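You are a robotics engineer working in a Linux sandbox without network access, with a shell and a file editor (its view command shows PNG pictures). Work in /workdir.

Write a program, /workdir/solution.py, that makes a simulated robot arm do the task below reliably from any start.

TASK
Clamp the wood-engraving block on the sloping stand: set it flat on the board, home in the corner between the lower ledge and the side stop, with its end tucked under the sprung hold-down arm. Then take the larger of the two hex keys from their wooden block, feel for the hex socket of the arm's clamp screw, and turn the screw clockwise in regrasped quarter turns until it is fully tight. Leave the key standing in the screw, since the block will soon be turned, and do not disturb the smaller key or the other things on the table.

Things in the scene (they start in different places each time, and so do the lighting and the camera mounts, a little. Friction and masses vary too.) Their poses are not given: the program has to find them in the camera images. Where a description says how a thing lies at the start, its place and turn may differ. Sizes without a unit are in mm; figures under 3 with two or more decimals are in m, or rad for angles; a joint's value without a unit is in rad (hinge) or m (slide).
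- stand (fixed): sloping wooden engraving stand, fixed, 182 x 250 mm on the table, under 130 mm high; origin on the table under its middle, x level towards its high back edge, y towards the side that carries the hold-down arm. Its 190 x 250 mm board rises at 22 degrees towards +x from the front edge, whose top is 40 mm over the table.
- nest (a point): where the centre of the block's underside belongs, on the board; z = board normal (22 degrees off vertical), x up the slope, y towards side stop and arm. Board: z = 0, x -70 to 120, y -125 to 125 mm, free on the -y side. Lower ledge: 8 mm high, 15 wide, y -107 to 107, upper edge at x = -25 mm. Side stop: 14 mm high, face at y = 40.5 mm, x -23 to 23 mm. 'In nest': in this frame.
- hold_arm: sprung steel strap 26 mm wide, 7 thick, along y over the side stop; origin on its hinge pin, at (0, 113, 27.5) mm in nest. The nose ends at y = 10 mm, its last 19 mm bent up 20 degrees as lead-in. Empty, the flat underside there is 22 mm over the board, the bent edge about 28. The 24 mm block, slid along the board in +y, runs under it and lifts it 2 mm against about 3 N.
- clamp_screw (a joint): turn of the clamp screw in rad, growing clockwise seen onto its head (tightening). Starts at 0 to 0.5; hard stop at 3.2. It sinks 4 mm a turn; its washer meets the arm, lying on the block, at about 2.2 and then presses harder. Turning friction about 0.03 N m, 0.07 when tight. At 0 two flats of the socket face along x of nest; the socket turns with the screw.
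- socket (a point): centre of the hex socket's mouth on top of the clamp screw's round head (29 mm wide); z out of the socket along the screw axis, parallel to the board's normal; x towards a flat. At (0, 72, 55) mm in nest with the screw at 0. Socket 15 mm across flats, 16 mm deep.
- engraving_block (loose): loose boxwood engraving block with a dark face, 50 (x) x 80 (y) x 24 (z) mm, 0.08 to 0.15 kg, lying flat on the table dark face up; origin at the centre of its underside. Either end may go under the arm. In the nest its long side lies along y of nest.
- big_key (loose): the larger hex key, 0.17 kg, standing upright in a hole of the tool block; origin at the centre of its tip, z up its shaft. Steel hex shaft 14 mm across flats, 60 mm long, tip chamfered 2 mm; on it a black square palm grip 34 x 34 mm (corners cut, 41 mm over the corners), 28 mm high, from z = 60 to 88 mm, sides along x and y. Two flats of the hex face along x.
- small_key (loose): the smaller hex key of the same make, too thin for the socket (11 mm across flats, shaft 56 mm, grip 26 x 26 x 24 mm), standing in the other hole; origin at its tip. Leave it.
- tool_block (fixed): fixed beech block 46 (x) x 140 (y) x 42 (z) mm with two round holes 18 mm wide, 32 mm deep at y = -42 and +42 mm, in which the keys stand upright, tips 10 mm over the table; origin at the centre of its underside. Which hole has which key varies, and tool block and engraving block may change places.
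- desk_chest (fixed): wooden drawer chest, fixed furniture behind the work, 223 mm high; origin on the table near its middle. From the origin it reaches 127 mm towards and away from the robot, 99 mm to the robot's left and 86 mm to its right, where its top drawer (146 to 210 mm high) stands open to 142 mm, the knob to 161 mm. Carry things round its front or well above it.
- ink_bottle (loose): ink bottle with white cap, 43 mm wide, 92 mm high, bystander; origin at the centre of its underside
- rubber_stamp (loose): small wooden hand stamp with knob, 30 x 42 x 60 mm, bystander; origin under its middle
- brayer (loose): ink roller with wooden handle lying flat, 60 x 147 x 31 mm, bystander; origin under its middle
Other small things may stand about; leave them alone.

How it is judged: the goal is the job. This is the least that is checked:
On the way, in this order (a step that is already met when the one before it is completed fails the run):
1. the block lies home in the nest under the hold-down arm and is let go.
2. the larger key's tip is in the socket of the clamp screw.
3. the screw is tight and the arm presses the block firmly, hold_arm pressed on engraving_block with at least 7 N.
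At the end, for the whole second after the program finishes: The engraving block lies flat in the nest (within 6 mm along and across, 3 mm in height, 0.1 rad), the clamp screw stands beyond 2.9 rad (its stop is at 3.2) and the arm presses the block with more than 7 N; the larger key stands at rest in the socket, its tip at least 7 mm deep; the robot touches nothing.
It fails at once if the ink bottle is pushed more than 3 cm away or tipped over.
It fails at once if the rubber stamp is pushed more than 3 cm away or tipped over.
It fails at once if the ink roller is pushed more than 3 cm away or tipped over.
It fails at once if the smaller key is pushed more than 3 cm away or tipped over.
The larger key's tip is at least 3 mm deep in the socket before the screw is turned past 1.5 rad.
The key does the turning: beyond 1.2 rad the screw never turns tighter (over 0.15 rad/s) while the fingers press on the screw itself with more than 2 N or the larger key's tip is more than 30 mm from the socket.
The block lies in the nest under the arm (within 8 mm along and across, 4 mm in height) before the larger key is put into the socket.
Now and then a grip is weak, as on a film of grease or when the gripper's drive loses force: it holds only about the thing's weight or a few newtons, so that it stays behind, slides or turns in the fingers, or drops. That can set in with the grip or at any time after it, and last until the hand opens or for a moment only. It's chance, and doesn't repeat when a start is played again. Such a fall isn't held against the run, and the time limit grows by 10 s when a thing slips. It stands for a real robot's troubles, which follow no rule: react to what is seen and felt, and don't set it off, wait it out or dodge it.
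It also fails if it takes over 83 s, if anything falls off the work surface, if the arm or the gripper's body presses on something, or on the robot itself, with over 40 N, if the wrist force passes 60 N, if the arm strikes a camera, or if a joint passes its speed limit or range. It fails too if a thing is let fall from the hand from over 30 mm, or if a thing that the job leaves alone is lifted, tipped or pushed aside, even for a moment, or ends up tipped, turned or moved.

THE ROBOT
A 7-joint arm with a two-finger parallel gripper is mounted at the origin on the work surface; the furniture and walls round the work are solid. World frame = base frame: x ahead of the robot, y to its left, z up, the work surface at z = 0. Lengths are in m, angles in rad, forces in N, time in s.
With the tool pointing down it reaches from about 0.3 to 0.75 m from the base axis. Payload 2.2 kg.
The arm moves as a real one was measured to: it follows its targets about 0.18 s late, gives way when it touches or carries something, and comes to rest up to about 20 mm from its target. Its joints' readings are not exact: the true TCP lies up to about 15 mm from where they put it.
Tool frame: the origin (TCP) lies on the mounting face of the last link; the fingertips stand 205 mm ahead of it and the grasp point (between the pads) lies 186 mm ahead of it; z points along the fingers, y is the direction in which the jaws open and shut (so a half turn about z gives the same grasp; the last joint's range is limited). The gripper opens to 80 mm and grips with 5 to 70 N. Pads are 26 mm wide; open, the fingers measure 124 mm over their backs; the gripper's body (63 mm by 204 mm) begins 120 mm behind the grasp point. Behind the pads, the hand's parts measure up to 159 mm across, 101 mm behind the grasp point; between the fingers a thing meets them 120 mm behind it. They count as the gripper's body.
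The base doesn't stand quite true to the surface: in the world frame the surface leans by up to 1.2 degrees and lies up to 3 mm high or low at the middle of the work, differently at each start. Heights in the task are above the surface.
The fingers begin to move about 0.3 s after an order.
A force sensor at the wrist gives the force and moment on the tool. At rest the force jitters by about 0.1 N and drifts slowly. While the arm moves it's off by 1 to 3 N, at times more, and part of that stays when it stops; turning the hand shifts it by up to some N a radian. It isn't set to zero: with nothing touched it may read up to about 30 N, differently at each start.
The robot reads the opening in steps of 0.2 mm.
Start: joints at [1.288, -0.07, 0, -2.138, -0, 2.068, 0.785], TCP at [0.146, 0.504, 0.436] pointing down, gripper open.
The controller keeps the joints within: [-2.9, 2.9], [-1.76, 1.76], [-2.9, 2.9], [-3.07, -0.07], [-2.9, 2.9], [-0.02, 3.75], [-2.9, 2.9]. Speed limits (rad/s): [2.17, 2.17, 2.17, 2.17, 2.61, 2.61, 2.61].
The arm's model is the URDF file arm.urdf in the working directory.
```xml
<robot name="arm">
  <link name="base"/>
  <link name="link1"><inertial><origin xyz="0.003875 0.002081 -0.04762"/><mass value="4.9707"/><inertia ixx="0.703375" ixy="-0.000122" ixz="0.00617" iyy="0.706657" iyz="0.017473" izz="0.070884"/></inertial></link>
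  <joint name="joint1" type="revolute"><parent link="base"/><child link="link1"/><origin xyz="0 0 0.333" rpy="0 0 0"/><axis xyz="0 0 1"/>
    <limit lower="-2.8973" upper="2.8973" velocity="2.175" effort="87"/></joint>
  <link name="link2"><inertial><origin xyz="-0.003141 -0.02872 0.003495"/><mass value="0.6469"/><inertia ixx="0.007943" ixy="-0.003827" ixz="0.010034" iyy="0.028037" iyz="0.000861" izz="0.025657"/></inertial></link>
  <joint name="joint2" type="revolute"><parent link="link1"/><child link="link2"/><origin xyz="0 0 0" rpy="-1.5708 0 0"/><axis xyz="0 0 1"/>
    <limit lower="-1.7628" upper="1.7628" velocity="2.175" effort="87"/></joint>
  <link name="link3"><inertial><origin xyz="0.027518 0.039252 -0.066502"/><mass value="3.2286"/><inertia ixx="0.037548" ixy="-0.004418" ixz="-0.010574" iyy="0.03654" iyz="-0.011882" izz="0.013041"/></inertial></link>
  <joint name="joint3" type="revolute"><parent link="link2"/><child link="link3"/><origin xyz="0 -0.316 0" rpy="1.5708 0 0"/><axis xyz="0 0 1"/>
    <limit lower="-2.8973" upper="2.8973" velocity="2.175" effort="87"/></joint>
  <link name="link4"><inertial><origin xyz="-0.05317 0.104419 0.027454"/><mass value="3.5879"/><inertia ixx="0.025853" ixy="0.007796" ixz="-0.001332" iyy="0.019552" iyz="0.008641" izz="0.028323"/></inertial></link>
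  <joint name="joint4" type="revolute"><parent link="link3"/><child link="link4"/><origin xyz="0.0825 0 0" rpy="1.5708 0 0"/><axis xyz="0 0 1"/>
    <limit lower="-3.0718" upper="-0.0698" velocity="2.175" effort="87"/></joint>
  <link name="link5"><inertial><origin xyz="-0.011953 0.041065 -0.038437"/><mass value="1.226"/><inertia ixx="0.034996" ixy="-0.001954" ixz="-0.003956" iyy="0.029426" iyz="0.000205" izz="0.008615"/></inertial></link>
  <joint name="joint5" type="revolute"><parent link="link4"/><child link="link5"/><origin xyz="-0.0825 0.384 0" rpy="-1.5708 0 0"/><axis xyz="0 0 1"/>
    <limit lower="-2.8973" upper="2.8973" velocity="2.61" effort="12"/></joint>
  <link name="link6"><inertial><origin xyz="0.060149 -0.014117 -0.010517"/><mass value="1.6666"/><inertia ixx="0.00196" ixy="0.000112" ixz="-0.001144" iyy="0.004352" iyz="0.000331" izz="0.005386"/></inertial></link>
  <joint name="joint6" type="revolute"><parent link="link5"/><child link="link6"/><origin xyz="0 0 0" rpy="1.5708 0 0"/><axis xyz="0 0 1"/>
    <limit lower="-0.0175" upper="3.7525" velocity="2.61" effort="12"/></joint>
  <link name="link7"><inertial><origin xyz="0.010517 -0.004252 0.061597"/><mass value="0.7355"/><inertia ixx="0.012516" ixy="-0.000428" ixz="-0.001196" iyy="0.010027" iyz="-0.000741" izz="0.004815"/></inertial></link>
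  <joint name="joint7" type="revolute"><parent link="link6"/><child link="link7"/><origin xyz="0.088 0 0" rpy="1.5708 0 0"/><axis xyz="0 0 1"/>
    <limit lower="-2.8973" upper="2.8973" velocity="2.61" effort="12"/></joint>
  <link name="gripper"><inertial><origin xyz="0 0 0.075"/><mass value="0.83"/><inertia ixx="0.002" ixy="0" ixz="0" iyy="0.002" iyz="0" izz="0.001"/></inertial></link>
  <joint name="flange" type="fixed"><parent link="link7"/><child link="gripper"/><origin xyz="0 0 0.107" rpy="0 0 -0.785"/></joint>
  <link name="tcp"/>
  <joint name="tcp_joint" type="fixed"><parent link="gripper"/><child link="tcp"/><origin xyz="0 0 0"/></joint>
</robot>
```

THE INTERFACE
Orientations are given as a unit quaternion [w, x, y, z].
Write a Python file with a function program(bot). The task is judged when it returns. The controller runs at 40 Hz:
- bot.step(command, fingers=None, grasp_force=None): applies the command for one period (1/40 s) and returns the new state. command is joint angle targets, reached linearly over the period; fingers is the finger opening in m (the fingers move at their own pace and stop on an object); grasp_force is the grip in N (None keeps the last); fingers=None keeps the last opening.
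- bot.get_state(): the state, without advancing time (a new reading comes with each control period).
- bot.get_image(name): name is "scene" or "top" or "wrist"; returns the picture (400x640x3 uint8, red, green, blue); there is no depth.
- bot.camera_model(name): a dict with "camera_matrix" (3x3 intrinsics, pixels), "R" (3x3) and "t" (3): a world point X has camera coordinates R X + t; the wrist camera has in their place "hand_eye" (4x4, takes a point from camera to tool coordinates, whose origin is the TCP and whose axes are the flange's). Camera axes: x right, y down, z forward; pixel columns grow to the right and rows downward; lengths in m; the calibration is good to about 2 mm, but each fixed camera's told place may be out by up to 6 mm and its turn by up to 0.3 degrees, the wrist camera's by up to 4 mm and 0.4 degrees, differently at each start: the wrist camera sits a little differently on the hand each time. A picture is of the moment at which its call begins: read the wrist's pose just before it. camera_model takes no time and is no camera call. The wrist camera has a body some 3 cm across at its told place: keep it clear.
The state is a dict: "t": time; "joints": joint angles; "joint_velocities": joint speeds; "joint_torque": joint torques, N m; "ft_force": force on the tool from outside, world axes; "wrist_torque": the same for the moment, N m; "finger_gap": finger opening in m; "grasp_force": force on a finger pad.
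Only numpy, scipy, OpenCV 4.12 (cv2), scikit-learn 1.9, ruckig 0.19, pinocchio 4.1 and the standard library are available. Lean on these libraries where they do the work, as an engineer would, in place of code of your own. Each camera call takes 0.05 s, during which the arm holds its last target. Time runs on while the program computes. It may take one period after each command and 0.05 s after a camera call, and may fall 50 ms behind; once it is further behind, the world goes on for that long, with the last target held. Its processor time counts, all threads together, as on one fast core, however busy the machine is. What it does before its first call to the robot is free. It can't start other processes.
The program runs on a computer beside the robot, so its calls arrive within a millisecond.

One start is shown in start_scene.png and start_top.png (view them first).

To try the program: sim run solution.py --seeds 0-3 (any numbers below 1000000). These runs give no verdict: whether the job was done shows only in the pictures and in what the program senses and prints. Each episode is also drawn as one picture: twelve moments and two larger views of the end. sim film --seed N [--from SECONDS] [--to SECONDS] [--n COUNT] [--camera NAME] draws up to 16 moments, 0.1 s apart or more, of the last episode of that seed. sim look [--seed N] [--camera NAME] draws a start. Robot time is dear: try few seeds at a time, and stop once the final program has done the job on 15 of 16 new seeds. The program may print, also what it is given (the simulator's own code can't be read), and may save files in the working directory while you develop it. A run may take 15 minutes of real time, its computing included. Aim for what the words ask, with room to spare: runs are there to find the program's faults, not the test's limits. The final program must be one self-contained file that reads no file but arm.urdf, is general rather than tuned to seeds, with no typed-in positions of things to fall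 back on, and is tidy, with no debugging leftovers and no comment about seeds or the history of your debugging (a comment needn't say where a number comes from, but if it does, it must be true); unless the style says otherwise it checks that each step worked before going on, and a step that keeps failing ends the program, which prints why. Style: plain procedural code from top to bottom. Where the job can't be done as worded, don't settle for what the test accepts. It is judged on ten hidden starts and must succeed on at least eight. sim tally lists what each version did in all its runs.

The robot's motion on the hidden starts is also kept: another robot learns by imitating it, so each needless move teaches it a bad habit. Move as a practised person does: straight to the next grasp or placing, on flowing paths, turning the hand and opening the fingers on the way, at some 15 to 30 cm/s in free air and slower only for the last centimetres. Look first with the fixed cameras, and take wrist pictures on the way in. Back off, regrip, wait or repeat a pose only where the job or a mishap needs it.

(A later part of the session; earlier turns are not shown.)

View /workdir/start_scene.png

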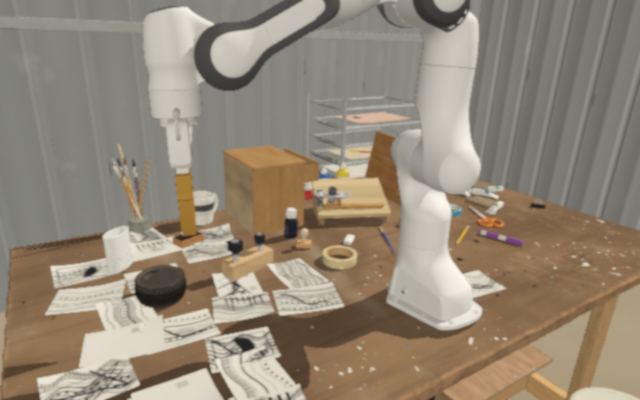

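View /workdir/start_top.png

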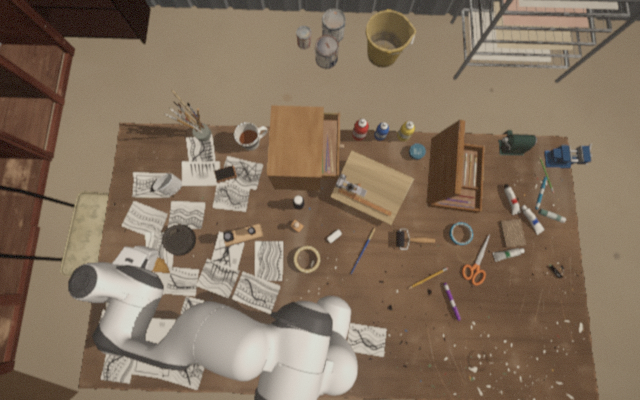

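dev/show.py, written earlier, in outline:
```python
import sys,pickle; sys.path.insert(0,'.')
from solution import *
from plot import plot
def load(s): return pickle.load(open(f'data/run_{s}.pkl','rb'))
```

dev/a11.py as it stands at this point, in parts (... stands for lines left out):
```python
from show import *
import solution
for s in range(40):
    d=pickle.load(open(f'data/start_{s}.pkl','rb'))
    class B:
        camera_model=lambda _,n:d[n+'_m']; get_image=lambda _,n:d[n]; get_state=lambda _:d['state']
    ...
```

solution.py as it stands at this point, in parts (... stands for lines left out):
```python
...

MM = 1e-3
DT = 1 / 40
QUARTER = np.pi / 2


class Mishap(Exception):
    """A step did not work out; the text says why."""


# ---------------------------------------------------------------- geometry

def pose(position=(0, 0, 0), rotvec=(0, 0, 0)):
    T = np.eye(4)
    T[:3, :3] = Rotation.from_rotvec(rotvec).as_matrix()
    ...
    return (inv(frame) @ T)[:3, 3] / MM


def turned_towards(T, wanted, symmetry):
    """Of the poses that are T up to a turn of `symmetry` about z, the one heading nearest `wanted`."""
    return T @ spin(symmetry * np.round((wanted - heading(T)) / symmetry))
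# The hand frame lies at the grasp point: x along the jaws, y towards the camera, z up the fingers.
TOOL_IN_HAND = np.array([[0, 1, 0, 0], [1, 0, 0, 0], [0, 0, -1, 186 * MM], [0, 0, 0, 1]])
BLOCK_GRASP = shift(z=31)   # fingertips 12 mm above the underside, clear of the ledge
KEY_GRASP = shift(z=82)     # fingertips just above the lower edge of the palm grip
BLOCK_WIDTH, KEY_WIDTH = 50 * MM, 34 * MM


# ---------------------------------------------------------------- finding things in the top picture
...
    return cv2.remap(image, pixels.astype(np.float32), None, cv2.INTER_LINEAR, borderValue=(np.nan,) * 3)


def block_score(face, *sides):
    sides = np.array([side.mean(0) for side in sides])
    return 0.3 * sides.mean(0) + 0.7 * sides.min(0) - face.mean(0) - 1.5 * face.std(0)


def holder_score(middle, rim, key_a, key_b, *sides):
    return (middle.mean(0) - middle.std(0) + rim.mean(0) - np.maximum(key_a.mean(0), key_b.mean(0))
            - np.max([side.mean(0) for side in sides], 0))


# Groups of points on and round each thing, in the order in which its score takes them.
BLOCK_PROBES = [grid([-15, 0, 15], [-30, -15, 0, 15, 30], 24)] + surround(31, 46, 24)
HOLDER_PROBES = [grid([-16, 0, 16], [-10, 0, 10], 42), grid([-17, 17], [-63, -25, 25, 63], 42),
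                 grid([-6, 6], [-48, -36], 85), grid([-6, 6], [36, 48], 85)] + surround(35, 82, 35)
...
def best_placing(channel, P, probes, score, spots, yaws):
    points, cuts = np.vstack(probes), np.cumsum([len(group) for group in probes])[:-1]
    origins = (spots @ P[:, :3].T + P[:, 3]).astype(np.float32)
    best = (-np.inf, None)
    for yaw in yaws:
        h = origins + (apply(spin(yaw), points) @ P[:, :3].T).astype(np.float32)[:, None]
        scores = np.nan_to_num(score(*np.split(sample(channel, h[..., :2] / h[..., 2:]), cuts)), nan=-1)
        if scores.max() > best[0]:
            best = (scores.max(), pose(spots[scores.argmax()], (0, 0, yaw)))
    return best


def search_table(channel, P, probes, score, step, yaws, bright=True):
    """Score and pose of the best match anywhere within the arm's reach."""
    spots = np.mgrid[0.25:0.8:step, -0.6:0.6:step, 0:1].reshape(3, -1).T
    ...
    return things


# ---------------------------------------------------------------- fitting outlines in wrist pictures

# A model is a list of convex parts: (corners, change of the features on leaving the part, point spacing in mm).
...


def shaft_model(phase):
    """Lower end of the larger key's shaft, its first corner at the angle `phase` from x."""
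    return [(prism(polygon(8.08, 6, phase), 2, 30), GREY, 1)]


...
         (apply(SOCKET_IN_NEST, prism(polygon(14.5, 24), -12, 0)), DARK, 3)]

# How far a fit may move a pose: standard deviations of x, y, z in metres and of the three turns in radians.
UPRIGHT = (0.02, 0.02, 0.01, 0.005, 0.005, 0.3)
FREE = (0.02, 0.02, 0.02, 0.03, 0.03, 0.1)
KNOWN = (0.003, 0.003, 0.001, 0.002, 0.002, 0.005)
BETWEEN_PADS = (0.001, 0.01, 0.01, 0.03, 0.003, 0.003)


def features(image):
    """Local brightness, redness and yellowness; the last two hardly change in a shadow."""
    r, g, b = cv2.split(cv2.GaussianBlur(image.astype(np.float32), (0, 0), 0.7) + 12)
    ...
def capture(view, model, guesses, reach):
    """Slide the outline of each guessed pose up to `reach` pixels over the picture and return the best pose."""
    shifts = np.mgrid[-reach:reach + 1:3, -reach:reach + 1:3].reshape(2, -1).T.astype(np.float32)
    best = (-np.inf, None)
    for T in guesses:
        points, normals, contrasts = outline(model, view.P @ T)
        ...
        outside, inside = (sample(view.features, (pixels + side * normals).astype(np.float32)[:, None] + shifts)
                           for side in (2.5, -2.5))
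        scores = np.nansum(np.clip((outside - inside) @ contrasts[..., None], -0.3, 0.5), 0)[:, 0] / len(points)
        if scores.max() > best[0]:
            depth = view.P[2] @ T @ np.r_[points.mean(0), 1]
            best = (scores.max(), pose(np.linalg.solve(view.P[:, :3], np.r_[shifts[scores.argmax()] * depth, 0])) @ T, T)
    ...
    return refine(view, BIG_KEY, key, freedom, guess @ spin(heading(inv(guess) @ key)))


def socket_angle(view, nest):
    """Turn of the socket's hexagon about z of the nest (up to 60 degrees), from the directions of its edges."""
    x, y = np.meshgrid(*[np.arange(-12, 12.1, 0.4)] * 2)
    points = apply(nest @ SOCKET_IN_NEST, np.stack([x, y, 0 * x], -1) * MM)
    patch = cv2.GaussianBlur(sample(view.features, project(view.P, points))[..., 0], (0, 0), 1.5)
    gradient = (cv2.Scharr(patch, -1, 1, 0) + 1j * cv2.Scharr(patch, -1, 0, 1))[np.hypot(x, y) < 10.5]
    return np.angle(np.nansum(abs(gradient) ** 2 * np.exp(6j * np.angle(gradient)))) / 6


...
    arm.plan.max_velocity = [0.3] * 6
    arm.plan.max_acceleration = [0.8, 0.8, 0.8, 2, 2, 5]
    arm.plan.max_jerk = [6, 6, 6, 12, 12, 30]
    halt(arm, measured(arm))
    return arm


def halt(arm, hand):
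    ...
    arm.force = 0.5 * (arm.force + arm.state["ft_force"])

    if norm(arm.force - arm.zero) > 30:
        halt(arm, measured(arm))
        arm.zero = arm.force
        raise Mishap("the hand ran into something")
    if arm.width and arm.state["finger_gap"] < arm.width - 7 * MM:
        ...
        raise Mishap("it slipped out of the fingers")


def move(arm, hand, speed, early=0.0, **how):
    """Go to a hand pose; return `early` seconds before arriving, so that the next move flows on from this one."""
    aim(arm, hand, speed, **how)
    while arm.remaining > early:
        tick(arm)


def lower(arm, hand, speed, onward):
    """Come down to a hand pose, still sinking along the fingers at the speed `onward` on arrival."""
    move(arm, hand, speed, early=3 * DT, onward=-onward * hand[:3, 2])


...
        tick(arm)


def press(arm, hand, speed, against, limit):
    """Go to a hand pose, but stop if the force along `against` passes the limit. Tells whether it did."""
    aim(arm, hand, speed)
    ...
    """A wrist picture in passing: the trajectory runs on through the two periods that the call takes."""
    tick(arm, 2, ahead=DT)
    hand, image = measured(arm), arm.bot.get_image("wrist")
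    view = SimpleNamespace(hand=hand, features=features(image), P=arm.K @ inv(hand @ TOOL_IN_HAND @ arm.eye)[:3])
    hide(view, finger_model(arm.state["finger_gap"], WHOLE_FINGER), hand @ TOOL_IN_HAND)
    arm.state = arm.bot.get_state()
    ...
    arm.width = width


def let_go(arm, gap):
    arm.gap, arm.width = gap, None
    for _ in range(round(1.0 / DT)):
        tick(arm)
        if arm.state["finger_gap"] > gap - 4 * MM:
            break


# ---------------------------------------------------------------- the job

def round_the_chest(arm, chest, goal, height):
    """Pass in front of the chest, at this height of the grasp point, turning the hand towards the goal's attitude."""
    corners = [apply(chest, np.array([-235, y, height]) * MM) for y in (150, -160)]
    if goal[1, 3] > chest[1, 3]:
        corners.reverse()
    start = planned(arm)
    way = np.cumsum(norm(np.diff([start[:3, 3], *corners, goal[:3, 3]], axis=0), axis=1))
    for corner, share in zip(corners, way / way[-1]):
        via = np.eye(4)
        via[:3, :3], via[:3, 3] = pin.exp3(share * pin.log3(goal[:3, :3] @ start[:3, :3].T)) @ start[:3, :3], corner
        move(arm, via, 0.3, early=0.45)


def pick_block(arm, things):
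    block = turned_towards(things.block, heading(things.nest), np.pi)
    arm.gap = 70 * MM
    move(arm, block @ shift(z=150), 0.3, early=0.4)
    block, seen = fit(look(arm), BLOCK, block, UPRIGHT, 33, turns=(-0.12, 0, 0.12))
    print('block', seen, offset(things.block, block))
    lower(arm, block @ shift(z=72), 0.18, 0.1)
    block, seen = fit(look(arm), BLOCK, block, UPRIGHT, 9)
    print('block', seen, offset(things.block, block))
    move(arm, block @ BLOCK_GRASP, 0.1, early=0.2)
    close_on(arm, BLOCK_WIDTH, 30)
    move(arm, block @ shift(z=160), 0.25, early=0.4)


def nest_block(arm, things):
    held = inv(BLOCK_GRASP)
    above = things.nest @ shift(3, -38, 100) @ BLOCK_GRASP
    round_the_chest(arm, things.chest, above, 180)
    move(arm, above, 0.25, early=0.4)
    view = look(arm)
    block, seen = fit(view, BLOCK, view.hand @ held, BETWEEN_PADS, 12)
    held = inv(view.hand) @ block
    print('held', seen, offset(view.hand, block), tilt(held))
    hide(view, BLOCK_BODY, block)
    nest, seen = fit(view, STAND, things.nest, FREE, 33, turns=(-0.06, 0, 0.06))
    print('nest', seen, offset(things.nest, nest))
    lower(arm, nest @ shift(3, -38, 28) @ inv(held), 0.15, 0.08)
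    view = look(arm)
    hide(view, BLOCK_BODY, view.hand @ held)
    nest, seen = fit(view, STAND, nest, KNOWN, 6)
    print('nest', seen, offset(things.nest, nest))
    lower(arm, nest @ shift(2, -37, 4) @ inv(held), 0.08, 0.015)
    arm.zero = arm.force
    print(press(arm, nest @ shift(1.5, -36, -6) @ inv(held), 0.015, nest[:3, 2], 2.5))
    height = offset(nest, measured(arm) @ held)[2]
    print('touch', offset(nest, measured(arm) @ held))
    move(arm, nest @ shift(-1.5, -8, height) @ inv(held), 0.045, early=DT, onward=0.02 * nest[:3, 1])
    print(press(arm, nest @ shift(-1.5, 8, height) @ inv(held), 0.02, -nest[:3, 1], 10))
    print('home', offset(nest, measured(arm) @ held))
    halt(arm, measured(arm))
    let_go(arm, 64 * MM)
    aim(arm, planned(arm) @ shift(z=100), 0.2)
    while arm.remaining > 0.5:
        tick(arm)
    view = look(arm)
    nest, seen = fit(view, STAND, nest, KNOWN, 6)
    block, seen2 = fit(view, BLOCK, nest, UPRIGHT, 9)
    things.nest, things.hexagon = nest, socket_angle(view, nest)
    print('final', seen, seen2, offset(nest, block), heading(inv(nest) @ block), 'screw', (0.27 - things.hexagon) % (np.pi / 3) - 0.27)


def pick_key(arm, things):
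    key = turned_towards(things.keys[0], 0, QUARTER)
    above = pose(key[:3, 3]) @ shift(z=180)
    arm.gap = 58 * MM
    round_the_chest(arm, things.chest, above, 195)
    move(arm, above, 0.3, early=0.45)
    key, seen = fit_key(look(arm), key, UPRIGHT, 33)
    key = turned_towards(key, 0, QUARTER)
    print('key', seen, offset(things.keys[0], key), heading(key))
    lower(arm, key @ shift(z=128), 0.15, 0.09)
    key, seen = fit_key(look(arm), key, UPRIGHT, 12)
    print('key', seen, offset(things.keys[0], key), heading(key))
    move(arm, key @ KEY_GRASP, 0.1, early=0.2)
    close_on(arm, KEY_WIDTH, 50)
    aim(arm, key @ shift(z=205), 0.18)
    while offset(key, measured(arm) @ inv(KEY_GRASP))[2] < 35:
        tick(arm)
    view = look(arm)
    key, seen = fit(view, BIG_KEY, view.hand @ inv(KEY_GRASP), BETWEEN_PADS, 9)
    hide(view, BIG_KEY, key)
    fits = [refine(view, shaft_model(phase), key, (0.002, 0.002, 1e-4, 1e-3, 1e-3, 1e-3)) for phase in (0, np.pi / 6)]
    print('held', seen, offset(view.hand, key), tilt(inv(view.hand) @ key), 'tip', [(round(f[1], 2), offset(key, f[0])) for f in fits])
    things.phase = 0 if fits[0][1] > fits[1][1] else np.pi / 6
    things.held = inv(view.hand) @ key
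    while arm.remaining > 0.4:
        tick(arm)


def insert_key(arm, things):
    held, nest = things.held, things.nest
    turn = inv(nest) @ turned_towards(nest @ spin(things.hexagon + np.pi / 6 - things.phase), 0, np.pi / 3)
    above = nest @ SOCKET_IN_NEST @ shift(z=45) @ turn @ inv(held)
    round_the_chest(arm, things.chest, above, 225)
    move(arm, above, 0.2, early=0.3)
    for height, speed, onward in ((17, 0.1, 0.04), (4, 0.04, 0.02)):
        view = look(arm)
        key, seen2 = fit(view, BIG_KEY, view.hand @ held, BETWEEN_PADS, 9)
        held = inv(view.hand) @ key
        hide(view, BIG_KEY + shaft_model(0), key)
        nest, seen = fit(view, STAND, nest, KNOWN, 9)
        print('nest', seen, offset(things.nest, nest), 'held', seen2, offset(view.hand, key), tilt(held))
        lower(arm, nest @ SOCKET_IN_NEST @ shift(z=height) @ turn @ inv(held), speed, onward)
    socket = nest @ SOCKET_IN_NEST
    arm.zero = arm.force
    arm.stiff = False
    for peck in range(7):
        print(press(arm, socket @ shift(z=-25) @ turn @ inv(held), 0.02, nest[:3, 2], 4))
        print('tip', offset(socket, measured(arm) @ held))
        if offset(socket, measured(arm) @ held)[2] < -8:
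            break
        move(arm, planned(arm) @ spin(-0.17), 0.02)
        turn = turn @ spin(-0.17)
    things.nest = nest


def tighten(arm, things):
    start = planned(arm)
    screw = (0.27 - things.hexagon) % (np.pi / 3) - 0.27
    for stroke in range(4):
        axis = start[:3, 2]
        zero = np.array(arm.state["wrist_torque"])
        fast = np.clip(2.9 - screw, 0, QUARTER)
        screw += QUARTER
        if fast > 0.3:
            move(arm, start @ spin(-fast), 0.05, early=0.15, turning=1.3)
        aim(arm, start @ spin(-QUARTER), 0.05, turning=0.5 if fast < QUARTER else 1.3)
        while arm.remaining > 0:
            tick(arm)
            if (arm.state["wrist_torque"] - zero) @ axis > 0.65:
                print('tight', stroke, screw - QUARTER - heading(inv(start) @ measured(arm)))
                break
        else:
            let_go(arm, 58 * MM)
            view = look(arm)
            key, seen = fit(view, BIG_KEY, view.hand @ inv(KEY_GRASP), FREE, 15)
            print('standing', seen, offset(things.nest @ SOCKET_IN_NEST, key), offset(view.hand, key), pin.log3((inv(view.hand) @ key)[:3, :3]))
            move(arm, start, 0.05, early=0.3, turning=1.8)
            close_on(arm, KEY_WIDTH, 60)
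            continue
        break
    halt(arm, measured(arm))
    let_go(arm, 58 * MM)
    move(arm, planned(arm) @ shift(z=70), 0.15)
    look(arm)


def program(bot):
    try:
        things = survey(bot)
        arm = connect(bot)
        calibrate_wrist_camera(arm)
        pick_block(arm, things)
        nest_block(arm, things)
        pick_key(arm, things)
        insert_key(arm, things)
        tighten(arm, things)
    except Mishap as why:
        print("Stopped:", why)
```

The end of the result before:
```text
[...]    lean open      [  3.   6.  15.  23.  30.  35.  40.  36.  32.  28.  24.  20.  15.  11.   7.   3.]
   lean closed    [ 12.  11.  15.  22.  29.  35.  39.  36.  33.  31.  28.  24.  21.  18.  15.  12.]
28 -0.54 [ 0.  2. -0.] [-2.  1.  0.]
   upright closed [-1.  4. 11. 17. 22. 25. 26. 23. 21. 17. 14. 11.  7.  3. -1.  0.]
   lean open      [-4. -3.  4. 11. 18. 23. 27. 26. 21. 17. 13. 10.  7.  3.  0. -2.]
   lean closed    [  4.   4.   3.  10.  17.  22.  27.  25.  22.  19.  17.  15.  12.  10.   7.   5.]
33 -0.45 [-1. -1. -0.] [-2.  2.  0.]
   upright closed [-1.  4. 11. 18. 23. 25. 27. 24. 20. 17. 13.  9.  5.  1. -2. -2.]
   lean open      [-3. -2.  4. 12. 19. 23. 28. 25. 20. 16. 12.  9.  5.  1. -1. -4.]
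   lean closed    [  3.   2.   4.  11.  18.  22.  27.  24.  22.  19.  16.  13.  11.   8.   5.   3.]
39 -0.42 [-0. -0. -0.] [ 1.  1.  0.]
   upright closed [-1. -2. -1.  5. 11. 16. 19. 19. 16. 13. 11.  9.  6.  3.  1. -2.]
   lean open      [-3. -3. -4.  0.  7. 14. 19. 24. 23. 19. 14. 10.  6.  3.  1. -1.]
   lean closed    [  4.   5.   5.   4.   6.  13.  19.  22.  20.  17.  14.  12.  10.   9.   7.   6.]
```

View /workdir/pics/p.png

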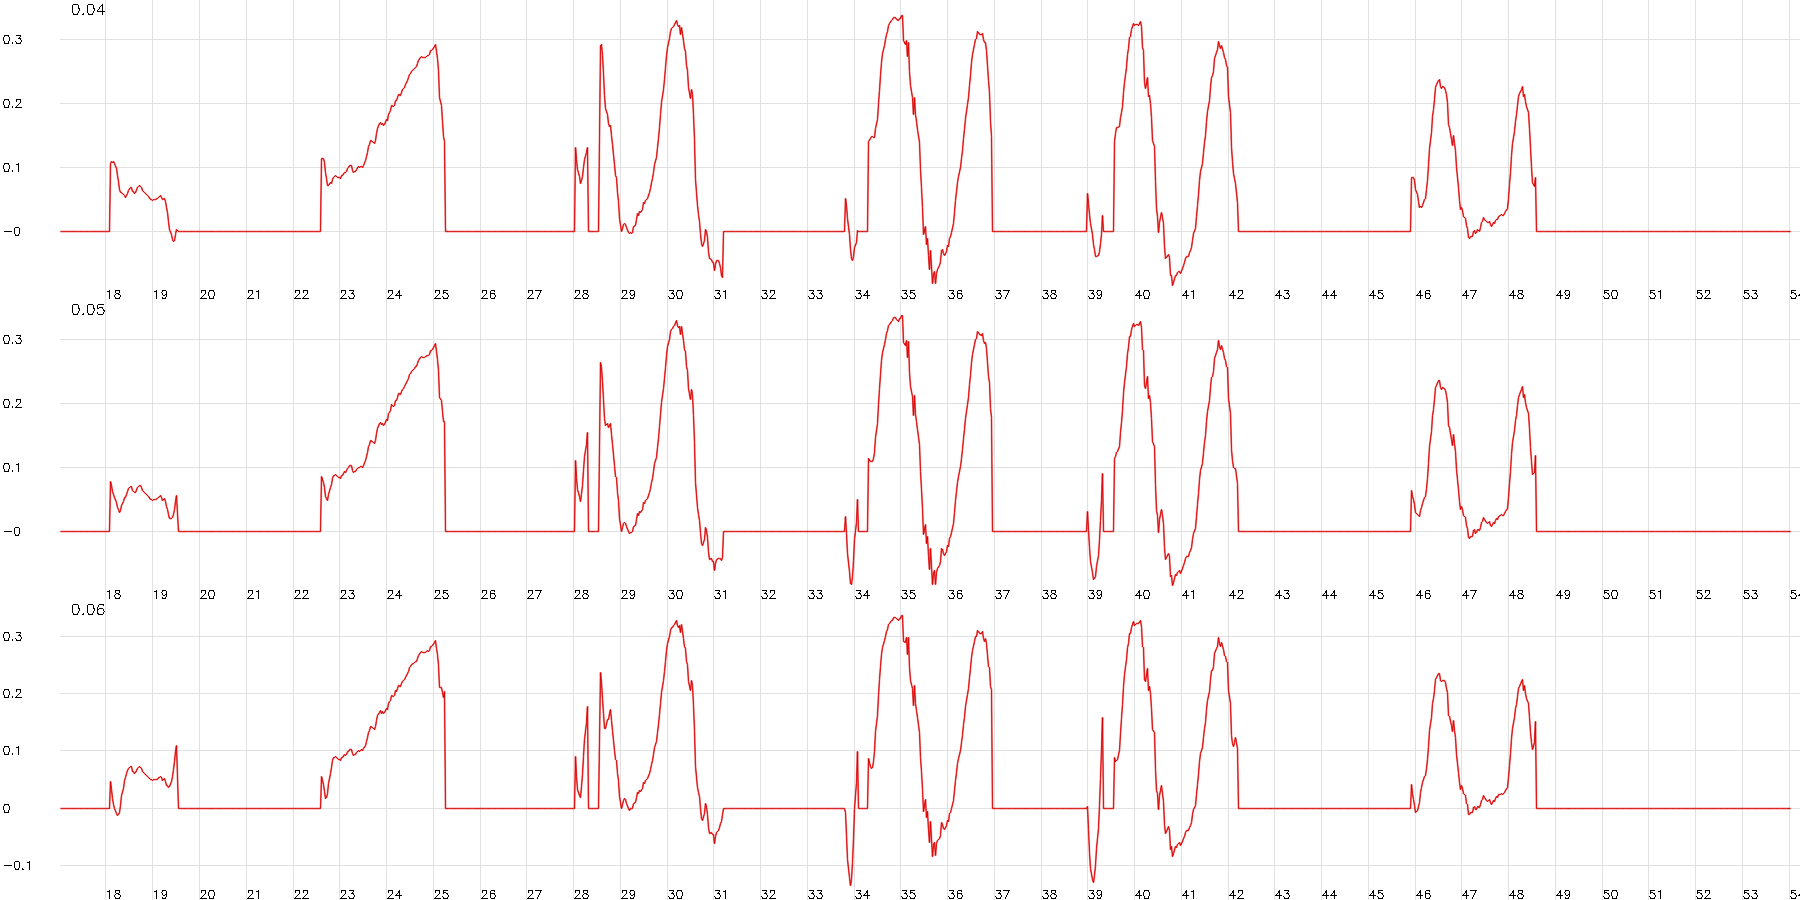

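```bash
cd /workdir; python3 - <<'E'
s=open('solution.py').read()
def rep(a,b):
    global s
    assert s.count(a)==1,(s.count(a),a); s=s.replace(a,b)
def between(a,b,new):
    global s
    i=s.index(a); j=s.index(b,i) if b else len(s); s=s[:i]+new+s[j:]
rep('''class Mishap(Exception):
    """A step did not work out; the text says why."""
''','''class Mishap(Exception):
    """A step went wrong and can be tried again; nothing hangs in the fingers."""


class Failure(Exception):
    """The job cannot go on."""
''')
rep("QUARTER = np.pi / 2\n","QUARTER, SIXTH = np.pi / 2, np.pi / 3\n")
between("def turned_towards","def grid",'''def nearest(angle, wanted, period):
    """The angle, changed by whole periods to lie nearest `wanted`."""
    return angle + period * np.round((wanted - angle) / period)


def turned_towards(T, wanted, period):
    return T @ spin(nearest(heading(T), wanted, period) - heading(T))


''')
between("def block_score","def holder_score",'''def block_score(face, inside, outside):
    sides = np.clip(outside - inside, -0.3, 0.8).reshape(4, 5, -1).mean(1)
    return 0.5 * (sides.mean(0) + sides.min(0)) - 0.5 * (face.max(0) - np.median(inside, 0)).clip(0)


''')
rep("BLOCK_PROBES = [grid([-15, 0, 15], [-30, -15, 0, 15, 30], 24)] + surround(31, 46, 24)","BLOCK_PROBES = [grid([-6, 6], [-20, 0, 20], 24), np.vstack(surround(16, 31, 24)), np.vstack(surround(30, 45, 24))]")
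between("def search_table","# ---------------------------------------------------------------- fitting",'''def search(channel, P, probes, score, step, yaws, area=((0.25, 0.8), (-0.6, 0.6)), bright=True):
    """Pose and score of the best match in an area of the plane z = 0; by default all that the arm reaches."""
    (x0, x1), (y0, y1) = area
    spots = np.mgrid[x0:x1:step, y0:y1:step, 0:1].reshape(3, -1).T
    level = sample(channel, project(P, spots[None] + (0, 0, probes[0][:, 2].mean())))[0]
    level = np.nan_to_num(level if bright else -level, nan=-np.inf)
    T, _ = best_placing(channel, P, probes, score, spots[np.argsort(level)[-len(spots) // 6:]], yaws)
    nearby = T[:3, 3] + np.mgrid[-4:5, -4:5, 0:1].reshape(3, -1).T * step / 4
    return best_placing(channel, P, probes, score, nearby, heading(T) + np.linspace(-0.2, 0.2, 13))


def channels(image):
    """Two views of a picture: how far from black each pixel is, and how much like pale wood."""
    r, g, b = cv2.split(cv2.GaussianBlur(image.astype(np.float32), (0, 0), 0.7))
    return np.log(g + 2 * abs(r - b) + 20), np.sqrt(np.maximum(g - b, 0) * g)


def search_block(image, P, **where):
    return search(channels(image)[0], P, BLOCK_PROBES, block_score, 5 * MM, np.arange(0, np.pi, 0.15), bright=False, **where)


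def top_picture(bot):
    camera = bot.camera_model("top")
    return bot.get_image("top"), np.array(camera["camera_matrix"]) @ np.c_[camera["R"], camera["t"]]


def survey(bot):
    """Rough poses of everything the job needs."""
    image, P = top_picture(bot)
    warm, wood = channels(image)
    block, block_match = search_block(image, P)
    holder, holder_match = search(wood, P, HOLDER_PROBES, holder_score, 6 * MM, np.arange(0, np.pi, 0.15))
    stand, stand_match = search(wood, P, STAND_PROBES, stand_score, 10 * MM, np.arange(-np.pi, np.pi, 0.12))
    chest, chest_match = search(wood, P, CHEST_PROBES, chest_score, 10 * MM, [0])
    for name, match, least in (("block", block_match, 0.15), ("tool block", holder_match, 20),
                               ("stand", stand_match, 10), ("chest", chest_match, 10)):
        if match < least:
            raise Failure(f"the {name} is not to be seen in the top picture")
    nest, _ = refine(SimpleNamespace(features=features(image), P=P), STAND, stand @ NEST_IN_STAND, ON_THE_TABLE)
    ring = prism(polygon(16, 16), 80)   # black on the larger key, past the rim of the smaller one
    key = min((holder @ shift(0, y, 10) for y in (-42, 42)),
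              key=lambda place: sample(warm, project(P, apply(place, ring)[None])).mean())
    return SimpleNamespace(block=block, key=key, nest=nest, chest_in_nest=inv(nest) @ chest, screw=None)


''')
rep('''    best = (-np.inf, None)
    for yaw in yaws:''','''    best = (None, -np.inf)
    for yaw in yaws:''')
rep('''        if scores.max() > best[0]:
            best = (scores.max(), pose(spots[scores.argmax()], (0, 0, yaw)))''','''        if scores.max() > best[1]:
            best = (pose(spots[scores.argmax()], (0, 0, yaw)), scores.max())''')
rep('''    """Lower end of the larger key's shaft, its first corner at the angle `phase` from x."""
    return [(prism(polygon(8.08, 6, phase), 2, 30), GREY, 1)]''','''    """Lower end of the larger key's shaft, measured from the cap, with a flat facing at the angle `phase` from x."""
    return [(prism(polygon(8.08, 6, phase + SIXTH / 2), -86, -58), GREY, 1)]''')
between("UPRIGHT = (","def features",'''ON_THE_TABLE = (0.02, 0.02, 0.001, 0.001, 0.001, 0.1)
UPRIGHT = (0.02, 0.02, 0.01, 0.005, 0.005, 0.3)
FREE = (0.02, 0.02, 0.02, 0.03, 0.03, 0.1)
SEEN_BEFORE = (0.003, 0.003, 0.002, 0.003, 0.003, 0.005)
BETWEEN_PADS = (0.001, 0.01, 0.01, 0.03, 0.003, 0.02)
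IN_THE_SOCKET = (0.002, 0.002, 0.004, 0.1, 0.1, 0.3)
TILTING = (1e-4, 1e-4, 1e-4, 0.02, 0.02, 1e-3)


''')
between("def socket_angle","    x, y = np.mesh",'''def screw_angle(view, nest):
    """Clockwise turn of the loose screw, from the directions of the edges in its socket."""
''')
rep("    return np.angle(np.nansum(abs(gradient) ** 2 * np.exp(6j * np.angle(gradient)))) / 6","    return nearest(-np.angle(np.nansum(abs(gradient) ** 2 * np.exp(6j * np.angle(gradient)))) / 6, 0.25, SIXTH)")
rep('''        halt(arm, measured(arm))
        arm.zero = arm.force
        raise Mishap("the hand ran into something")''','''        arm.bot.step(arm.state["joints"])
        raise Failure("the hand ran into something")''')
rep("move(arm, hand, speed, early=3 * DT, onward=-onward * hand[:3, 2])","move(arm, hand, speed, onward=-onward * hand[:3, 2])")
rep('''    aim(arm, hand, speed, **how)
    while arm.remaining > early:
        tick(arm)
''','''    aim(arm, hand, speed, **how)
    carry_on(arm, early)
''')
rep('''def move(arm''','''def carry_on(arm, early=0.0):
    while arm.remaining > early:
        tick(arm)


def move(arm''')
between("def wait(","def press(","")
rep("view = SimpleNamespace(hand=hand, features=features(image), P=","view = SimpleNamespace(hand=hand, image=image, features=features(image),\n                           P=")
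between("def let_go",None,'''def let_go(arm, gap):
    arm.gap, arm.width = gap, None
    for _ in range(round(1.0 / DT)):
        tick(arm)
        if arm.state["finger_gap"] > gap - 4 * MM:
            break


def back_away(arm, height):
    """Start drawing the open hand back along its fingers."""
    halt(arm, measured(arm))
    arm.stiff = True
    aim(arm, planned(arm) @ shift(z=height), 0.2)


def sight(arm, find):
    """What `find` makes of the next wrist picture that it matches well, or None after three."""
    for _ in range(3):
        found, seen = find(look(arm))
        if seen > 0.45:
            return found
    return None


def round_the_chest(arm, things, goal, height):
    """Pass in front of the chest with the grasp point at this height, turning the hand towards the goal's attitude."""
    start, chest = planned(arm), things.nest @ things.chest_in_nest
    y0, y1 = offset(chest, start)[1], offset(chest, goal)[1]
    sides = [y for y in ((150, -160) if y0 > y1 else (-160, 150)) if min(y0, y1) - 40 < y < max(y0, y1) + 40]
    corners = [apply(chest, np.array([-230, y, height]) * MM) for y in sides if abs(y1 - y0) > 100]
    way = np.cumsum(norm(np.diff([start[:3, 3], *corners, goal[:3, 3]], axis=0), axis=1))
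    turn = pin.log3(goal[:3, :3] @ start[:3, :3].T)
    for corner, done in zip(corners, way):
        move(arm, pose(corner, pin.log3(pin.exp3(turn * done / way[-1]) @ start[:3, :3])), 0.3, early=0.45)


def chest_clearance(things, hand, gap):
    """Distance in millimetres from the fingers and the gripper's body to the chest and its drawer; negative inside."""
    fingers = [(side * (gap / MM / 2 + share * (1 + up / 2)), y, up - 19)
               for side in (-1, 1) for up in range(0, 72, 4) for share in (0, 0.5, 1) for y in (-13, 0, 13)]
    body = grid(np.linspace(-102, 102, 9), [-32, 32], 120)
    points = apply(inv(things.nest @ things.chest_in_nest) @ hand, np.vstack([np.array(fingers) * MM, body])) / MM
    boxes = (((-127, -86, 0), (127, 99, 223)), ((-113, -142, 146), (113, -86, 212)))
    return min(np.maximum(low - points, points - high).max(1).min() for low, high in boxes)


# ---------------------------------------------------------------- the block

def on_the_board(things, T):
    x, y, z = offset(things.nest, T)
    return -80 < x < 130 and abs(y) < 135 and z > -10


def find_block_again(arm, things):
    """Look for the block below the place where the hand lost it, on the table and on the board, then from the top."""
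    hand = measured(arm)
    arm.gap = 70 * MM
    if on_the_board(things, hand):
        move(arm, things.nest @ shift(0, -30, 170), 0.2)
    else:
        move(arm, pose((*hand[:2, 3], 0.2), (0, 0, heading(hand))), 0.2)
    view = look(arm)
    guesses = [search_block(view.image, view.P, area=[(at - 0.18, at + 0.18) for at in hand[:2, 3]])[0],
               things.nest @ search_block(view.image, view.P @ things.nest, area=((-0.06, 0.11), (-0.12, 0.1)))[0]]
    block, seen = max((fit(view, BLOCK, guess, FREE, 9) for guess in guesses), key=lambda found: found[1])
    if seen > 0.55:
        return block
    block, match = search_block(*top_picture(arm.bot))
    if match < 0.3:
        raise Failure("the block is nowhere to be seen with its dark face up")
    return block


def grasp_block(arm, things):
    block = turned_towards(find_block_again(arm, things) if things.block is None else things.block,
                           heading(things.nest), np.pi)
    things.block = None
    if chest_clearance(things, block @ BLOCK_GRASP, 70 * MM) < -5:
        raise Failure("the block lies too close to the chest to be grasped")
    arm.gap = 70 * MM
    move(arm, block @ shift(z=150), 0.3, early=0.4)
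    block = sight(arm, lambda view: fit(view, BLOCK, block, UPRIGHT, 33, turns=(-0.12, 0, 0.12)))
    if block is not None:
        lower(arm, block @ shift(z=68), 0.18, 0.08)
        block = sight(arm, lambda view: fit(view, BLOCK, block, UPRIGHT, 12))
    if block is None:
        raise Mishap("the wrist camera does not find the block")
    move(arm, block @ BLOCK_GRASP, 0.08, early=0.2)
    close_on(arm, BLOCK_WIDTH, 30)
    return block


def update_nest(things, view, freedom, reach, turns=(0,)):
    nest, seen = fit(view, STAND, things.nest, freedom, reach, turns)
    if seen > 0.35:
        things.nest = nest
    return nest, seen if seen <= 0.35 else 1.0


def set_block_on_board(arm, things):
    """Carry the block to the board and put it down short of the hold-down arm. Returns its pose in the hand."""
    held = inv(BLOCK_GRASP)
    above = things.nest @ shift(3, -38, 100) @ BLOCK_GRASP
    round_the_chest(arm, things, above, 180)
    move(arm, above, 0.25, early=0.4)

    def find_nest(view, *search_range):
        hide(view, BLOCK_BODY, view.hand @ held)
        return fit(view, STAND, things.nest, *search_range)

    nest = sight(arm, lambda view: find_nest(view, FREE, 36, (-0.06, 0, 0.06)))
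    if nest is None:
        raise Failure("the wrist camera does not find the stand")
    things.nest = nest
    lower(arm, nest @ shift(3, -38, 36) @ BLOCK_GRASP, 0.15, 0.07)

    view = look(arm)
    block, seen = fit(view, BLOCK, view.hand @ held, BETWEEN_PADS, 12, (-0.2, 0, 0.2), (1, 0, 0), shift(z=18))
    nest, nest_seen = find_nest(view, SEEN_BEFORE, 9)
    if nest_seen > 0.45:
        things.nest = nest
    nest, held = things.nest, inv(view.hand) @ block
    if seen < 0.45 or tilt(held) > 0.15:
        arm.zero = arm.force
        press(arm, nest @ shift(6, -60, -5) @ BLOCK_GRASP, 0.04, nest[:3, 2], 10)
        let_go(arm, 70 * MM)
        raise Mishap("the block has turned in the fingers")
    lower(arm, nest @ shift(2, -37, 4) @ inv(held), 0.07, 0.015)
    arm.zero = arm.force
    press(arm, nest @ shift(1.5, -36, -4) @ inv(held), 0.015, nest[:3, 2], 2.5)
    return held


def slide_block_home(arm, things, held):
    """Slide the block along the ledge to the side stop, let go, and check the result while the hand rises."""
    nest = things.nest
    _, y, z = offset(nest, measured(arm) @ held)
    if y < -15:
        move(arm, nest @ shift(-1.5, -7, z) @ inv(held), 0.045, onward=0.02 * nest[:3, 1])
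    press(arm, nest @ shift(-1.5, 6, z) @ inv(held), 0.02, -nest[:3, 1], 9)
    halt(arm, measured(arm))
    let_go(arm, 64 * MM)
    back_away(arm, 100)
    carry_on(arm, 0.45)
    view = look(arm)
    nest, seen = fit(view, STAND, nest, SEEN_BEFORE, 9)
    if seen > 0.45:
        things.nest = nest
    block, seen = fit(view, BLOCK, things.nest, UPRIGHT, 12)
    if seen < 0.45 or np.abs(offset(things.nest, block)).max() > 3 or abs(heading(inv(things.nest) @ block)) > 0.05:
        raise Mishap("the block is not home")
    things.screw = screw_angle(view, things.nest)


def nest_block(arm, things):
    block = grasp_block(arm, things)
    x, y, _ = offset(things.nest, block)
    if on_the_board(things, block) and abs(x) < 40 and y > -42:
        held = inv(measured(arm)) @ block
        arm.zero = arm.force
    else:
        move(arm, block @ shift(z=160), 0.25, early=0.4)
        held = set_block_on_board(arm, things)
    slide_block_home(arm, things, held)


# ---------------------------------------------------------------- the key

def key_in_hand(view, held):
    """The key's pose in the hand now, and how well it was seen; `held` is where it sat before."""
    cap, seen = refine(view, BIG_KEY[1:], view.hand @ held, BETWEEN_PADS)
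    if seen > 0.6 and norm(offset(view.hand @ held @ CAP_IN_KEY, cap @ CAP_IN_KEY)) < 2:
        return held, seen
    key, seen = fit(view, BIG_KEY, view.hand @ held, BETWEEN_PADS, 21, np.linspace(-0.3, 0.3, 5), (1, 0, 0), shift(z=74))
    return inv(view.hand) @ key, seen


def take_key(arm, things):
    """Draw the larger key from its hole. Returns its pose in the hand and the direction of a flat of its shaft."""
    above = pose(things.key[:3, 3]) @ shift(z=180)
    arm.gap = 56 * MM
    round_the_chest(arm, things, above, 195)
    move(arm, above, 0.3, early=0.4)
    key = sight(arm, lambda view: fit_key(view, things.key, UPRIGHT, 36))
    if key is not None:
        key = turned_towards(key, 0, QUARTER)
        lower(arm, key @ shift(z=125), 0.15, 0.07)
        key = sight(arm, lambda view: fit_key(view, key, UPRIGHT, 12))
    if key is None:
        raise Mishap("the larger key is not standing in the tool block")
    things.key = key
    move(arm, key @ KEY_GRASP, 0.08, early=0.2)
    close_on(arm, KEY_WIDTH, 50)

    aim(arm, key @ shift(z=205), 0.18)
    while offset(key @ KEY_GRASP, measured(arm))[2] < 35:
        tick(arm)
    view = look(arm)
    found, seen = fit(view, BIG_KEY, view.hand @ inv(KEY_GRASP), BETWEEN_PADS, 18)
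    if seen < 0.45 or offset(view.hand @ inv(KEY_GRASP), found)[2] < -9:
        move(arm, key @ KEY_GRASP @ shift(z=45), 0.15)
        arm.zero = arm.force
        press(arm, key @ KEY_GRASP, 0.04, key[:3, 2], 5)
        let_go(arm, 56 * MM)
        raise Mishap("the key slides in the fingers")
    hide(view, BIG_KEY, found)
    shafts = {phase: refine(view, shaft_model(phase), found @ CAP_IN_KEY, TILTING) for phase in (0, SIXTH / 2)}
    phase = max(shafts, key=lambda phase: shafts[phase][1])
    carry_on(arm, 0.4)
    return inv(view.hand) @ shafts[phase][0] @ inv(CAP_IN_KEY), phase


def on_the_key(things, angle, lean=0.0):
    """Hand pose on the key in the socket, at an angle about its axis and leaning down the slope."""
    return (things.nest @ SOCKET_IN_NEST @ shift(z=-9) @ pose(rotvec=(0, -lean, 0)) @ spin(angle)
            @ shift(z=-8) @ KEY_GRASP)


def plan_strokes(things, phase):
    """The hand's angle at which the key fits the socket, and the one at which strokes end, clear of the drawer."""
    angles = np.radians(np.arange(-100, 71, 5))
    room = np.array([chest_clearance(things, on_the_key(things, angle, LEAN), REGRASP_GAP) for angle in angles])

    def least_room(end):
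        return room[(angles > end - 0.05) & (angles < end + QUARTER + 0.1)].min()

    end = max(angles[angles < -0.4], key=lambda end: min(least_room(end), 15) - abs(end + 0.9))
    fitting = nearest(-things.screw - phase, end + QUARTER, SIXTH)
    if least_room(fitting - QUARTER) > 8:
        return fitting, fitting - QUARTER
    return nearest(fitting, end + QUARTER - SIXTH / 2, SIXTH), end


def feel_for_socket(arm, things, held, angle, step):
    """Press the key down, turning it by `step` wherever it stops short. Returns its pose in the hand once it is in."""
    socket = things.nest @ SOCKET_IN_NEST
    arm.zero, arm.stiff = arm.force, False
    for _ in range(5):
        press(arm, socket @ shift(z=-22) @ spin(angle) @ inv(held), 0.02, socket[:3, 2], 5)
        view = look(arm)
        now, seen = key_in_hand(view, held)
        held = now if seen > 0.45 else held
        if offset(socket, view.hand @ held)[2] < -13:
            return held, True
        angle += step
        move(arm, planned(arm) @ spin(step), 0.02)
    return held, False


def insert_key(arm, things, held, angle):
    def hand_for(height, miss=(0, 0)):
        return things.nest @ SOCKET_IN_NEST @ shift(*miss, height) @ spin(angle) @ inv(held)

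    round_the_chest(arm, things, hand_for(45), 225)
    move(arm, hand_for(45), 0.2, early=0.3)
    for miss, step in (((0, 0), -0.2), ((0, 0), 0.2), ((2, 0), -0.2), ((-1, 2), 0.2), ((-1, -2), -0.2)):
        for height, speed, onward in ((20, 0.1, 0.04), (4, 0.04, 0.02)):
            view = look(arm)
            now, seen = key_in_hand(view, held)
            held = now if seen > 0.45 else held
            hide(view, BIG_KEY, view.hand @ held)
            hide(view, shaft_model(0), view.hand @ held @ CAP_IN_KEY)
            nest, seen = fit(view, STAND, things.nest, SEEN_BEFORE, 9)
            if seen > 0.45:
                things.nest = nest
            lower(arm, hand_for(height, miss), speed, onward)
        held, inside = feel_for_socket(arm, things, held, angle, step)
        if inside:
            return
        back_away(arm, 35)
        carry_on(arm, 0.2)
        move(arm, hand_for(35), 0.1, early=0.1)
    raise Failure("the key does not go into the socket")


def find_key_in_socket(view, things):
    socket = things.nest @ SOCKET_IN_NEST
    guess = socket @ shift(z=-17) @ pose(rotvec=(0, -0.08, 0)) @ spin(heading(inv(socket) @ view.hand))
    key, seen = fit_key(view, guess, IN_THE_SOCKET, 24)
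    x, y, z = offset(socket, key)
    return key, seen if np.hypot(x, y) < 7 and z < -8 else 0.0


def fetch_key(arm, things):
    held, phase = take_key(arm, things)
    angle, things.stroke_end = plan_strokes(things, phase)
    insert_key(arm, things, held, angle)


# ---------------------------------------------------------------- the screw

def stroke(arm, hand, speed):
    """Turn the key clockwise to this hand pose, or until the torque has passed its peak. Returns that peak, if any.
    The torque is what the last joint gives beyond its own friction and inertia."""
    aim(arm, hand, 0.05, turning=speed)
    torques, peak = [], 0.0
    while arm.remaining > 0.2:
        before = arm.state["joint_velocities"][6]
        tick(arm)
        rate = arm.state["joint_velocities"][6]
        if rate > 0.5 * speed:
            torques.append(arm.state["joint_torque"][6] - FRICTION[6] - 0.07 * rate - 0.055 * (rate - before) / DT)
        if len(torques) >= 6:
            torque = np.mean(torques[-4:])
            peak = max(peak, torque)
            if peak > 0.18 and torque < peak - 0.03:
                halt(arm, measured(arm))
                return peak
    return None


def regrasp_key(arm, things):
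    """With the fingers open round the key, swing back to its next pair of flats and close on them."""
    socket = things.nest @ SOCKET_IN_NEST
    key = sight(arm, lambda view: find_key_in_socket(view, things))
    if key is None:
        raise Failure("the key is no longer standing in the socket")
    flats = heading(inv(socket) @ key)
    angle = nearest(flats - 0.1, things.stroke_end + QUARTER - 0.2, QUARTER)
    halt(arm, measured(arm))
    arm.stiff = True
    move(arm, key @ spin(angle - flats) @ KEY_GRASP, 0.05, early=0.25, turning=1.8)
    close_on(arm, KEY_WIDTH, 70)
    arm.stiff = False
    move(arm, on_the_key(things, angle - 0.15, LEAN), 0.05, early=0.2, turning=0.8)
    return angle


def tighten(arm, things):
    """Turn in quarter strokes until the screw is far enough round to be tight and the torque rises no further."""
    socket = things.nest @ SOCKET_IN_NEST
    turned, tight = things.screw, False
    for number in range(7):
        try:
            if number == 0:
                angle = heading(inv(socket) @ measured(arm))
                peak = stroke(arm, planned(arm) @ spin(things.stroke_end - angle), 1.2)
            else:
                angle = regrasp_key(arm, things)
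                peak = stroke(arm, on_the_key(things, things.stroke_end, LEAN), 0.8)
            let_go(arm, REGRASP_GAP)
            turned += angle - heading(inv(socket) @ measured(arm))
            tight = peak is not None and peak > 0.27 and turned > 3.1
            print('stroke', number, peak, turned)
        except Mishap as why:
            print(f"Turning the key: {why}.")
            let_go(arm, REGRASP_GAP)
        if tight:
            break
    back_away(arm, 70)
    standing = sight(arm, lambda view: find_key_in_socket(view, things))
    carry_on(arm, -0.2)
    if not tight:
        raise Failure("the key keeps slipping before the screw is tight")
    if standing is None:
        raise Failure("the screw is tight, but the key is not seen standing in it")


# ---------------------------------------------------------------- the job

def persist(name, step, arm, things):
    for _ in range(4):
        try:
            return step(arm, things)
        except Mishap as why:
            print(f"{name}: {why}.")
            arm.stiff = True
    raise Failure(f"{name.lower()} keeps going wrong")


def program(bot):
    try:
        things = survey(bot)
        arm = connect(bot)
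        calibrate_wrist_camera(arm)
        persist("Nesting the block", nest_block, arm, things)
        persist("Fetching the key", fetch_key, arm, things)
        tighten(arm, things)
        print("The block is clamped and the key stands in the screw.")
    except Failure as why:
        print(f"Stopped: {why}.")
''')
between("def update_nest","def set_block_on_board","")
rep("BLOCK_WIDTH, KEY_WIDTH = 50 * MM, 34 * MM\n",'''BLOCK_WIDTH, KEY_WIDTH, REGRASP_GAP = 50 * MM, 34 * MM, 52 * MM
CAP_IN_KEY = shift(z=88)
LEAN = 0.14   # the key is turned leaning down the slope, as it stands: it then bears more torque before it rides over
''')
rep("KEY_GRASP = shift(z=82)     # fingertips just above the lower edge of the palm grip","KEY_GRASP = shift(z=81)     # fingertips at the lower edge of the palm grip")
open('solution.py','w').write(s)
E
cat > dev/a11.py <<'E'
from show import *
out=[]
for s in range(40):
    d=pickle.load(open(f'data/start_{s}.pkl','rb'))
    class B:
        camera_model=lambda _,n:d[n+'_m']; get_image=lambda _,n:d[n]; get_state=lambda _:d['state']
    t=survey(B()); img,P=top_picture(B()); T,sc=search_block(img,P)
    c=img.copy(); cv2.circle(c,tuple(int(x) for x in project(P,T[:3,3]+(0,0,.03))),15,(120,90,70),-1); T2,sc2=search_block(c,P)
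    t.screw=.25; out.append('%2d %.2f %.2f %s %s %s'%(s,sc,sc2,(T[:2,3]*1e3).round(),(T2[:2,3]*1e3).round(),np.degrees(plan_strokes(t,0)).round()))
for i in range(20): print('%-60s'%out[i],out[i+20])
for s in (3,11,12,13):
    L=load(s)
    for k in (2,3,6):
        f=[f for f in L['fits'] if f[0]==k and len(f[2])==1][0]; pl=np.eye(4) if k<6 else [g for g in L['fits'] if g[0]==6][0][4]
        T,sc=search_block(L['pics'][k][2],f[1]@pl,area=[(a-.18,a+.18) for a in (inv(pl)@f[4])[:2,3]]); print(s,k,'%.2f'%sc,offset(f[4],pl@T).round(),end=' | ')
    print()
E
python3 dev/a11.py
```

```text
 0 0.73 0.36 [556. 413.] [686. 271.] [ 46. -44.]             20 0.66 0.40 [349. 265.] [ 560. -160.] [ 46. -44.]
 1 0.78 0.46 [580. 389.] [ 362. -345.] [-14. -60.]           21 0.56 0.45 [374. 224.] [ 345. -284.] [ 46. -40.]
 2 0.60 0.48 [562. 416.] [679. 268.] [ 46. -44.]             22 0.63 0.39 [375. 214.] [ 328. -315.] [ 46. -44.]
 3 0.68 0.39 [569. 388.] [ 500. -190.] [ 46. -44.]           23 0.79 0.49 [555. 416.] [ 306. -281.] [-14. -55.]
 4 0.58 0.35 [516. 391.] [ 271. -282.] [-14. -60.]           24 0.46 0.40 [590. 353.] [496. 596.] [ 46. -44.]
 5 0.68 0.43 [381. 279.] [ 318. -322.] [-14. -60.]           25 0.53 0.32 [570. 298.] [ 718. -210.] [ 46. -44.]
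 6 0.49 0.33 [362. 305.] [ 316. -296.] [ 46. -44.]           26 0.63 0.36 [368. 239.] [ 301. -320.] [ 46. -44.]
 7 0.71 0.45 [518. 448.] [ 340. -345.] [ 46. -44.]           27 0.70 0.46 [585. 331.] [ 294. -299.] [ 46. -44.]
 8 0.59 0.43 [386. 326.] [ 337. -351.] [ 46. -44.]           28 0.64 0.44 [547. 331.] [ 361. -288.] [-14. -55.]
 9 0.54 0.44 [351. 285.] [ 308. -320.] [ 46. -44.]           29 0.77 0.43 [544. 316.] [ 300. -326.] [ 46. -44.]
10 0.61 0.38 [594. 390.] [ 571. -184.] [ 46. -44.]           30 0.72 0.55 [324. 308.] [ 319. -361.] [ 46. -44.]
11 0.75 0.44 [381. 321.] [ 328. -316.] [ 46. -44.]           31 0.46 0.45 [ 736. -122.] [581. 321.] [ 46. -44.]
12 0.57 0.45 [521. 324.] [ 301. -339.] [-14. -55.]           32 0.75 0.46 [426. 308.] [ 318. -309.] [ 46. -44.]
13 0.52 0.33 [555. 401.] [ 278. -305.] [-14. -60.]           33 0.70 0.50 [579. 399.] [ 355. -325.] [-14. -55.]
14 0.80 0.49 [399. 242.] [ 284. -257.] [ 46. -44.]           34 0.47 0.33 [315. 290.] [ 295. -290.] [ 46. -44.]
15 0.57 0.32 [369. 279.] [ 320. -315.] [-14. -55.]           35 0.41 0.28 [332. 259.] [689. 266.] [ 46. -44.]
16 0.58 0.45 [568. 328.] [ 335. -380.] [ 46. -44.]           36 0.40 0.37 [541. 338.] [ 322. -351.] [ 46. -44.]
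17 0.44 0.33 [399. 264.] [ 308. -344.] [ 46. -44.]           37 0.61 0.40 [488. 416.] [ 332. -368.] [-14. -65.]
18 0.71 0.35 [364. 289.] [ 318. -309.] [-14. -55.]           38 0.56 0.39 [431. 279.] [681. 275.] [ 46. -44.]
19 0.58 0.40 [326. 329.] [ 341. -285.] [-14. -45.]           39 0.68 0.41 [364. 323.] [ 302. -300.] [-14. -70.]
3 2 0.80 [ -0.  -4. -10.] | 3 3 0.76 [  5.  -4. -11.] | 3 6 0.58 [-8. -6. -0.] | 
11 2 0.80 [-2.  7. 12.] | 11 3 0.80 [-0. -2.  4.] | 11 6 0.34 [  6. -12.  -1.] | 
12 2 0.74 [-6. -7. -6.] | 12 3 0.80 [ 0. -4. -4.] | 12 6 0.39 [-8.  7.  0.] | 
13 2 0.76 [ 3.  0. -5.] | 13 3 0.79 [ 2. -1. -6.] | 13 6 0.33 [-10.  -9.  -1.] |
```

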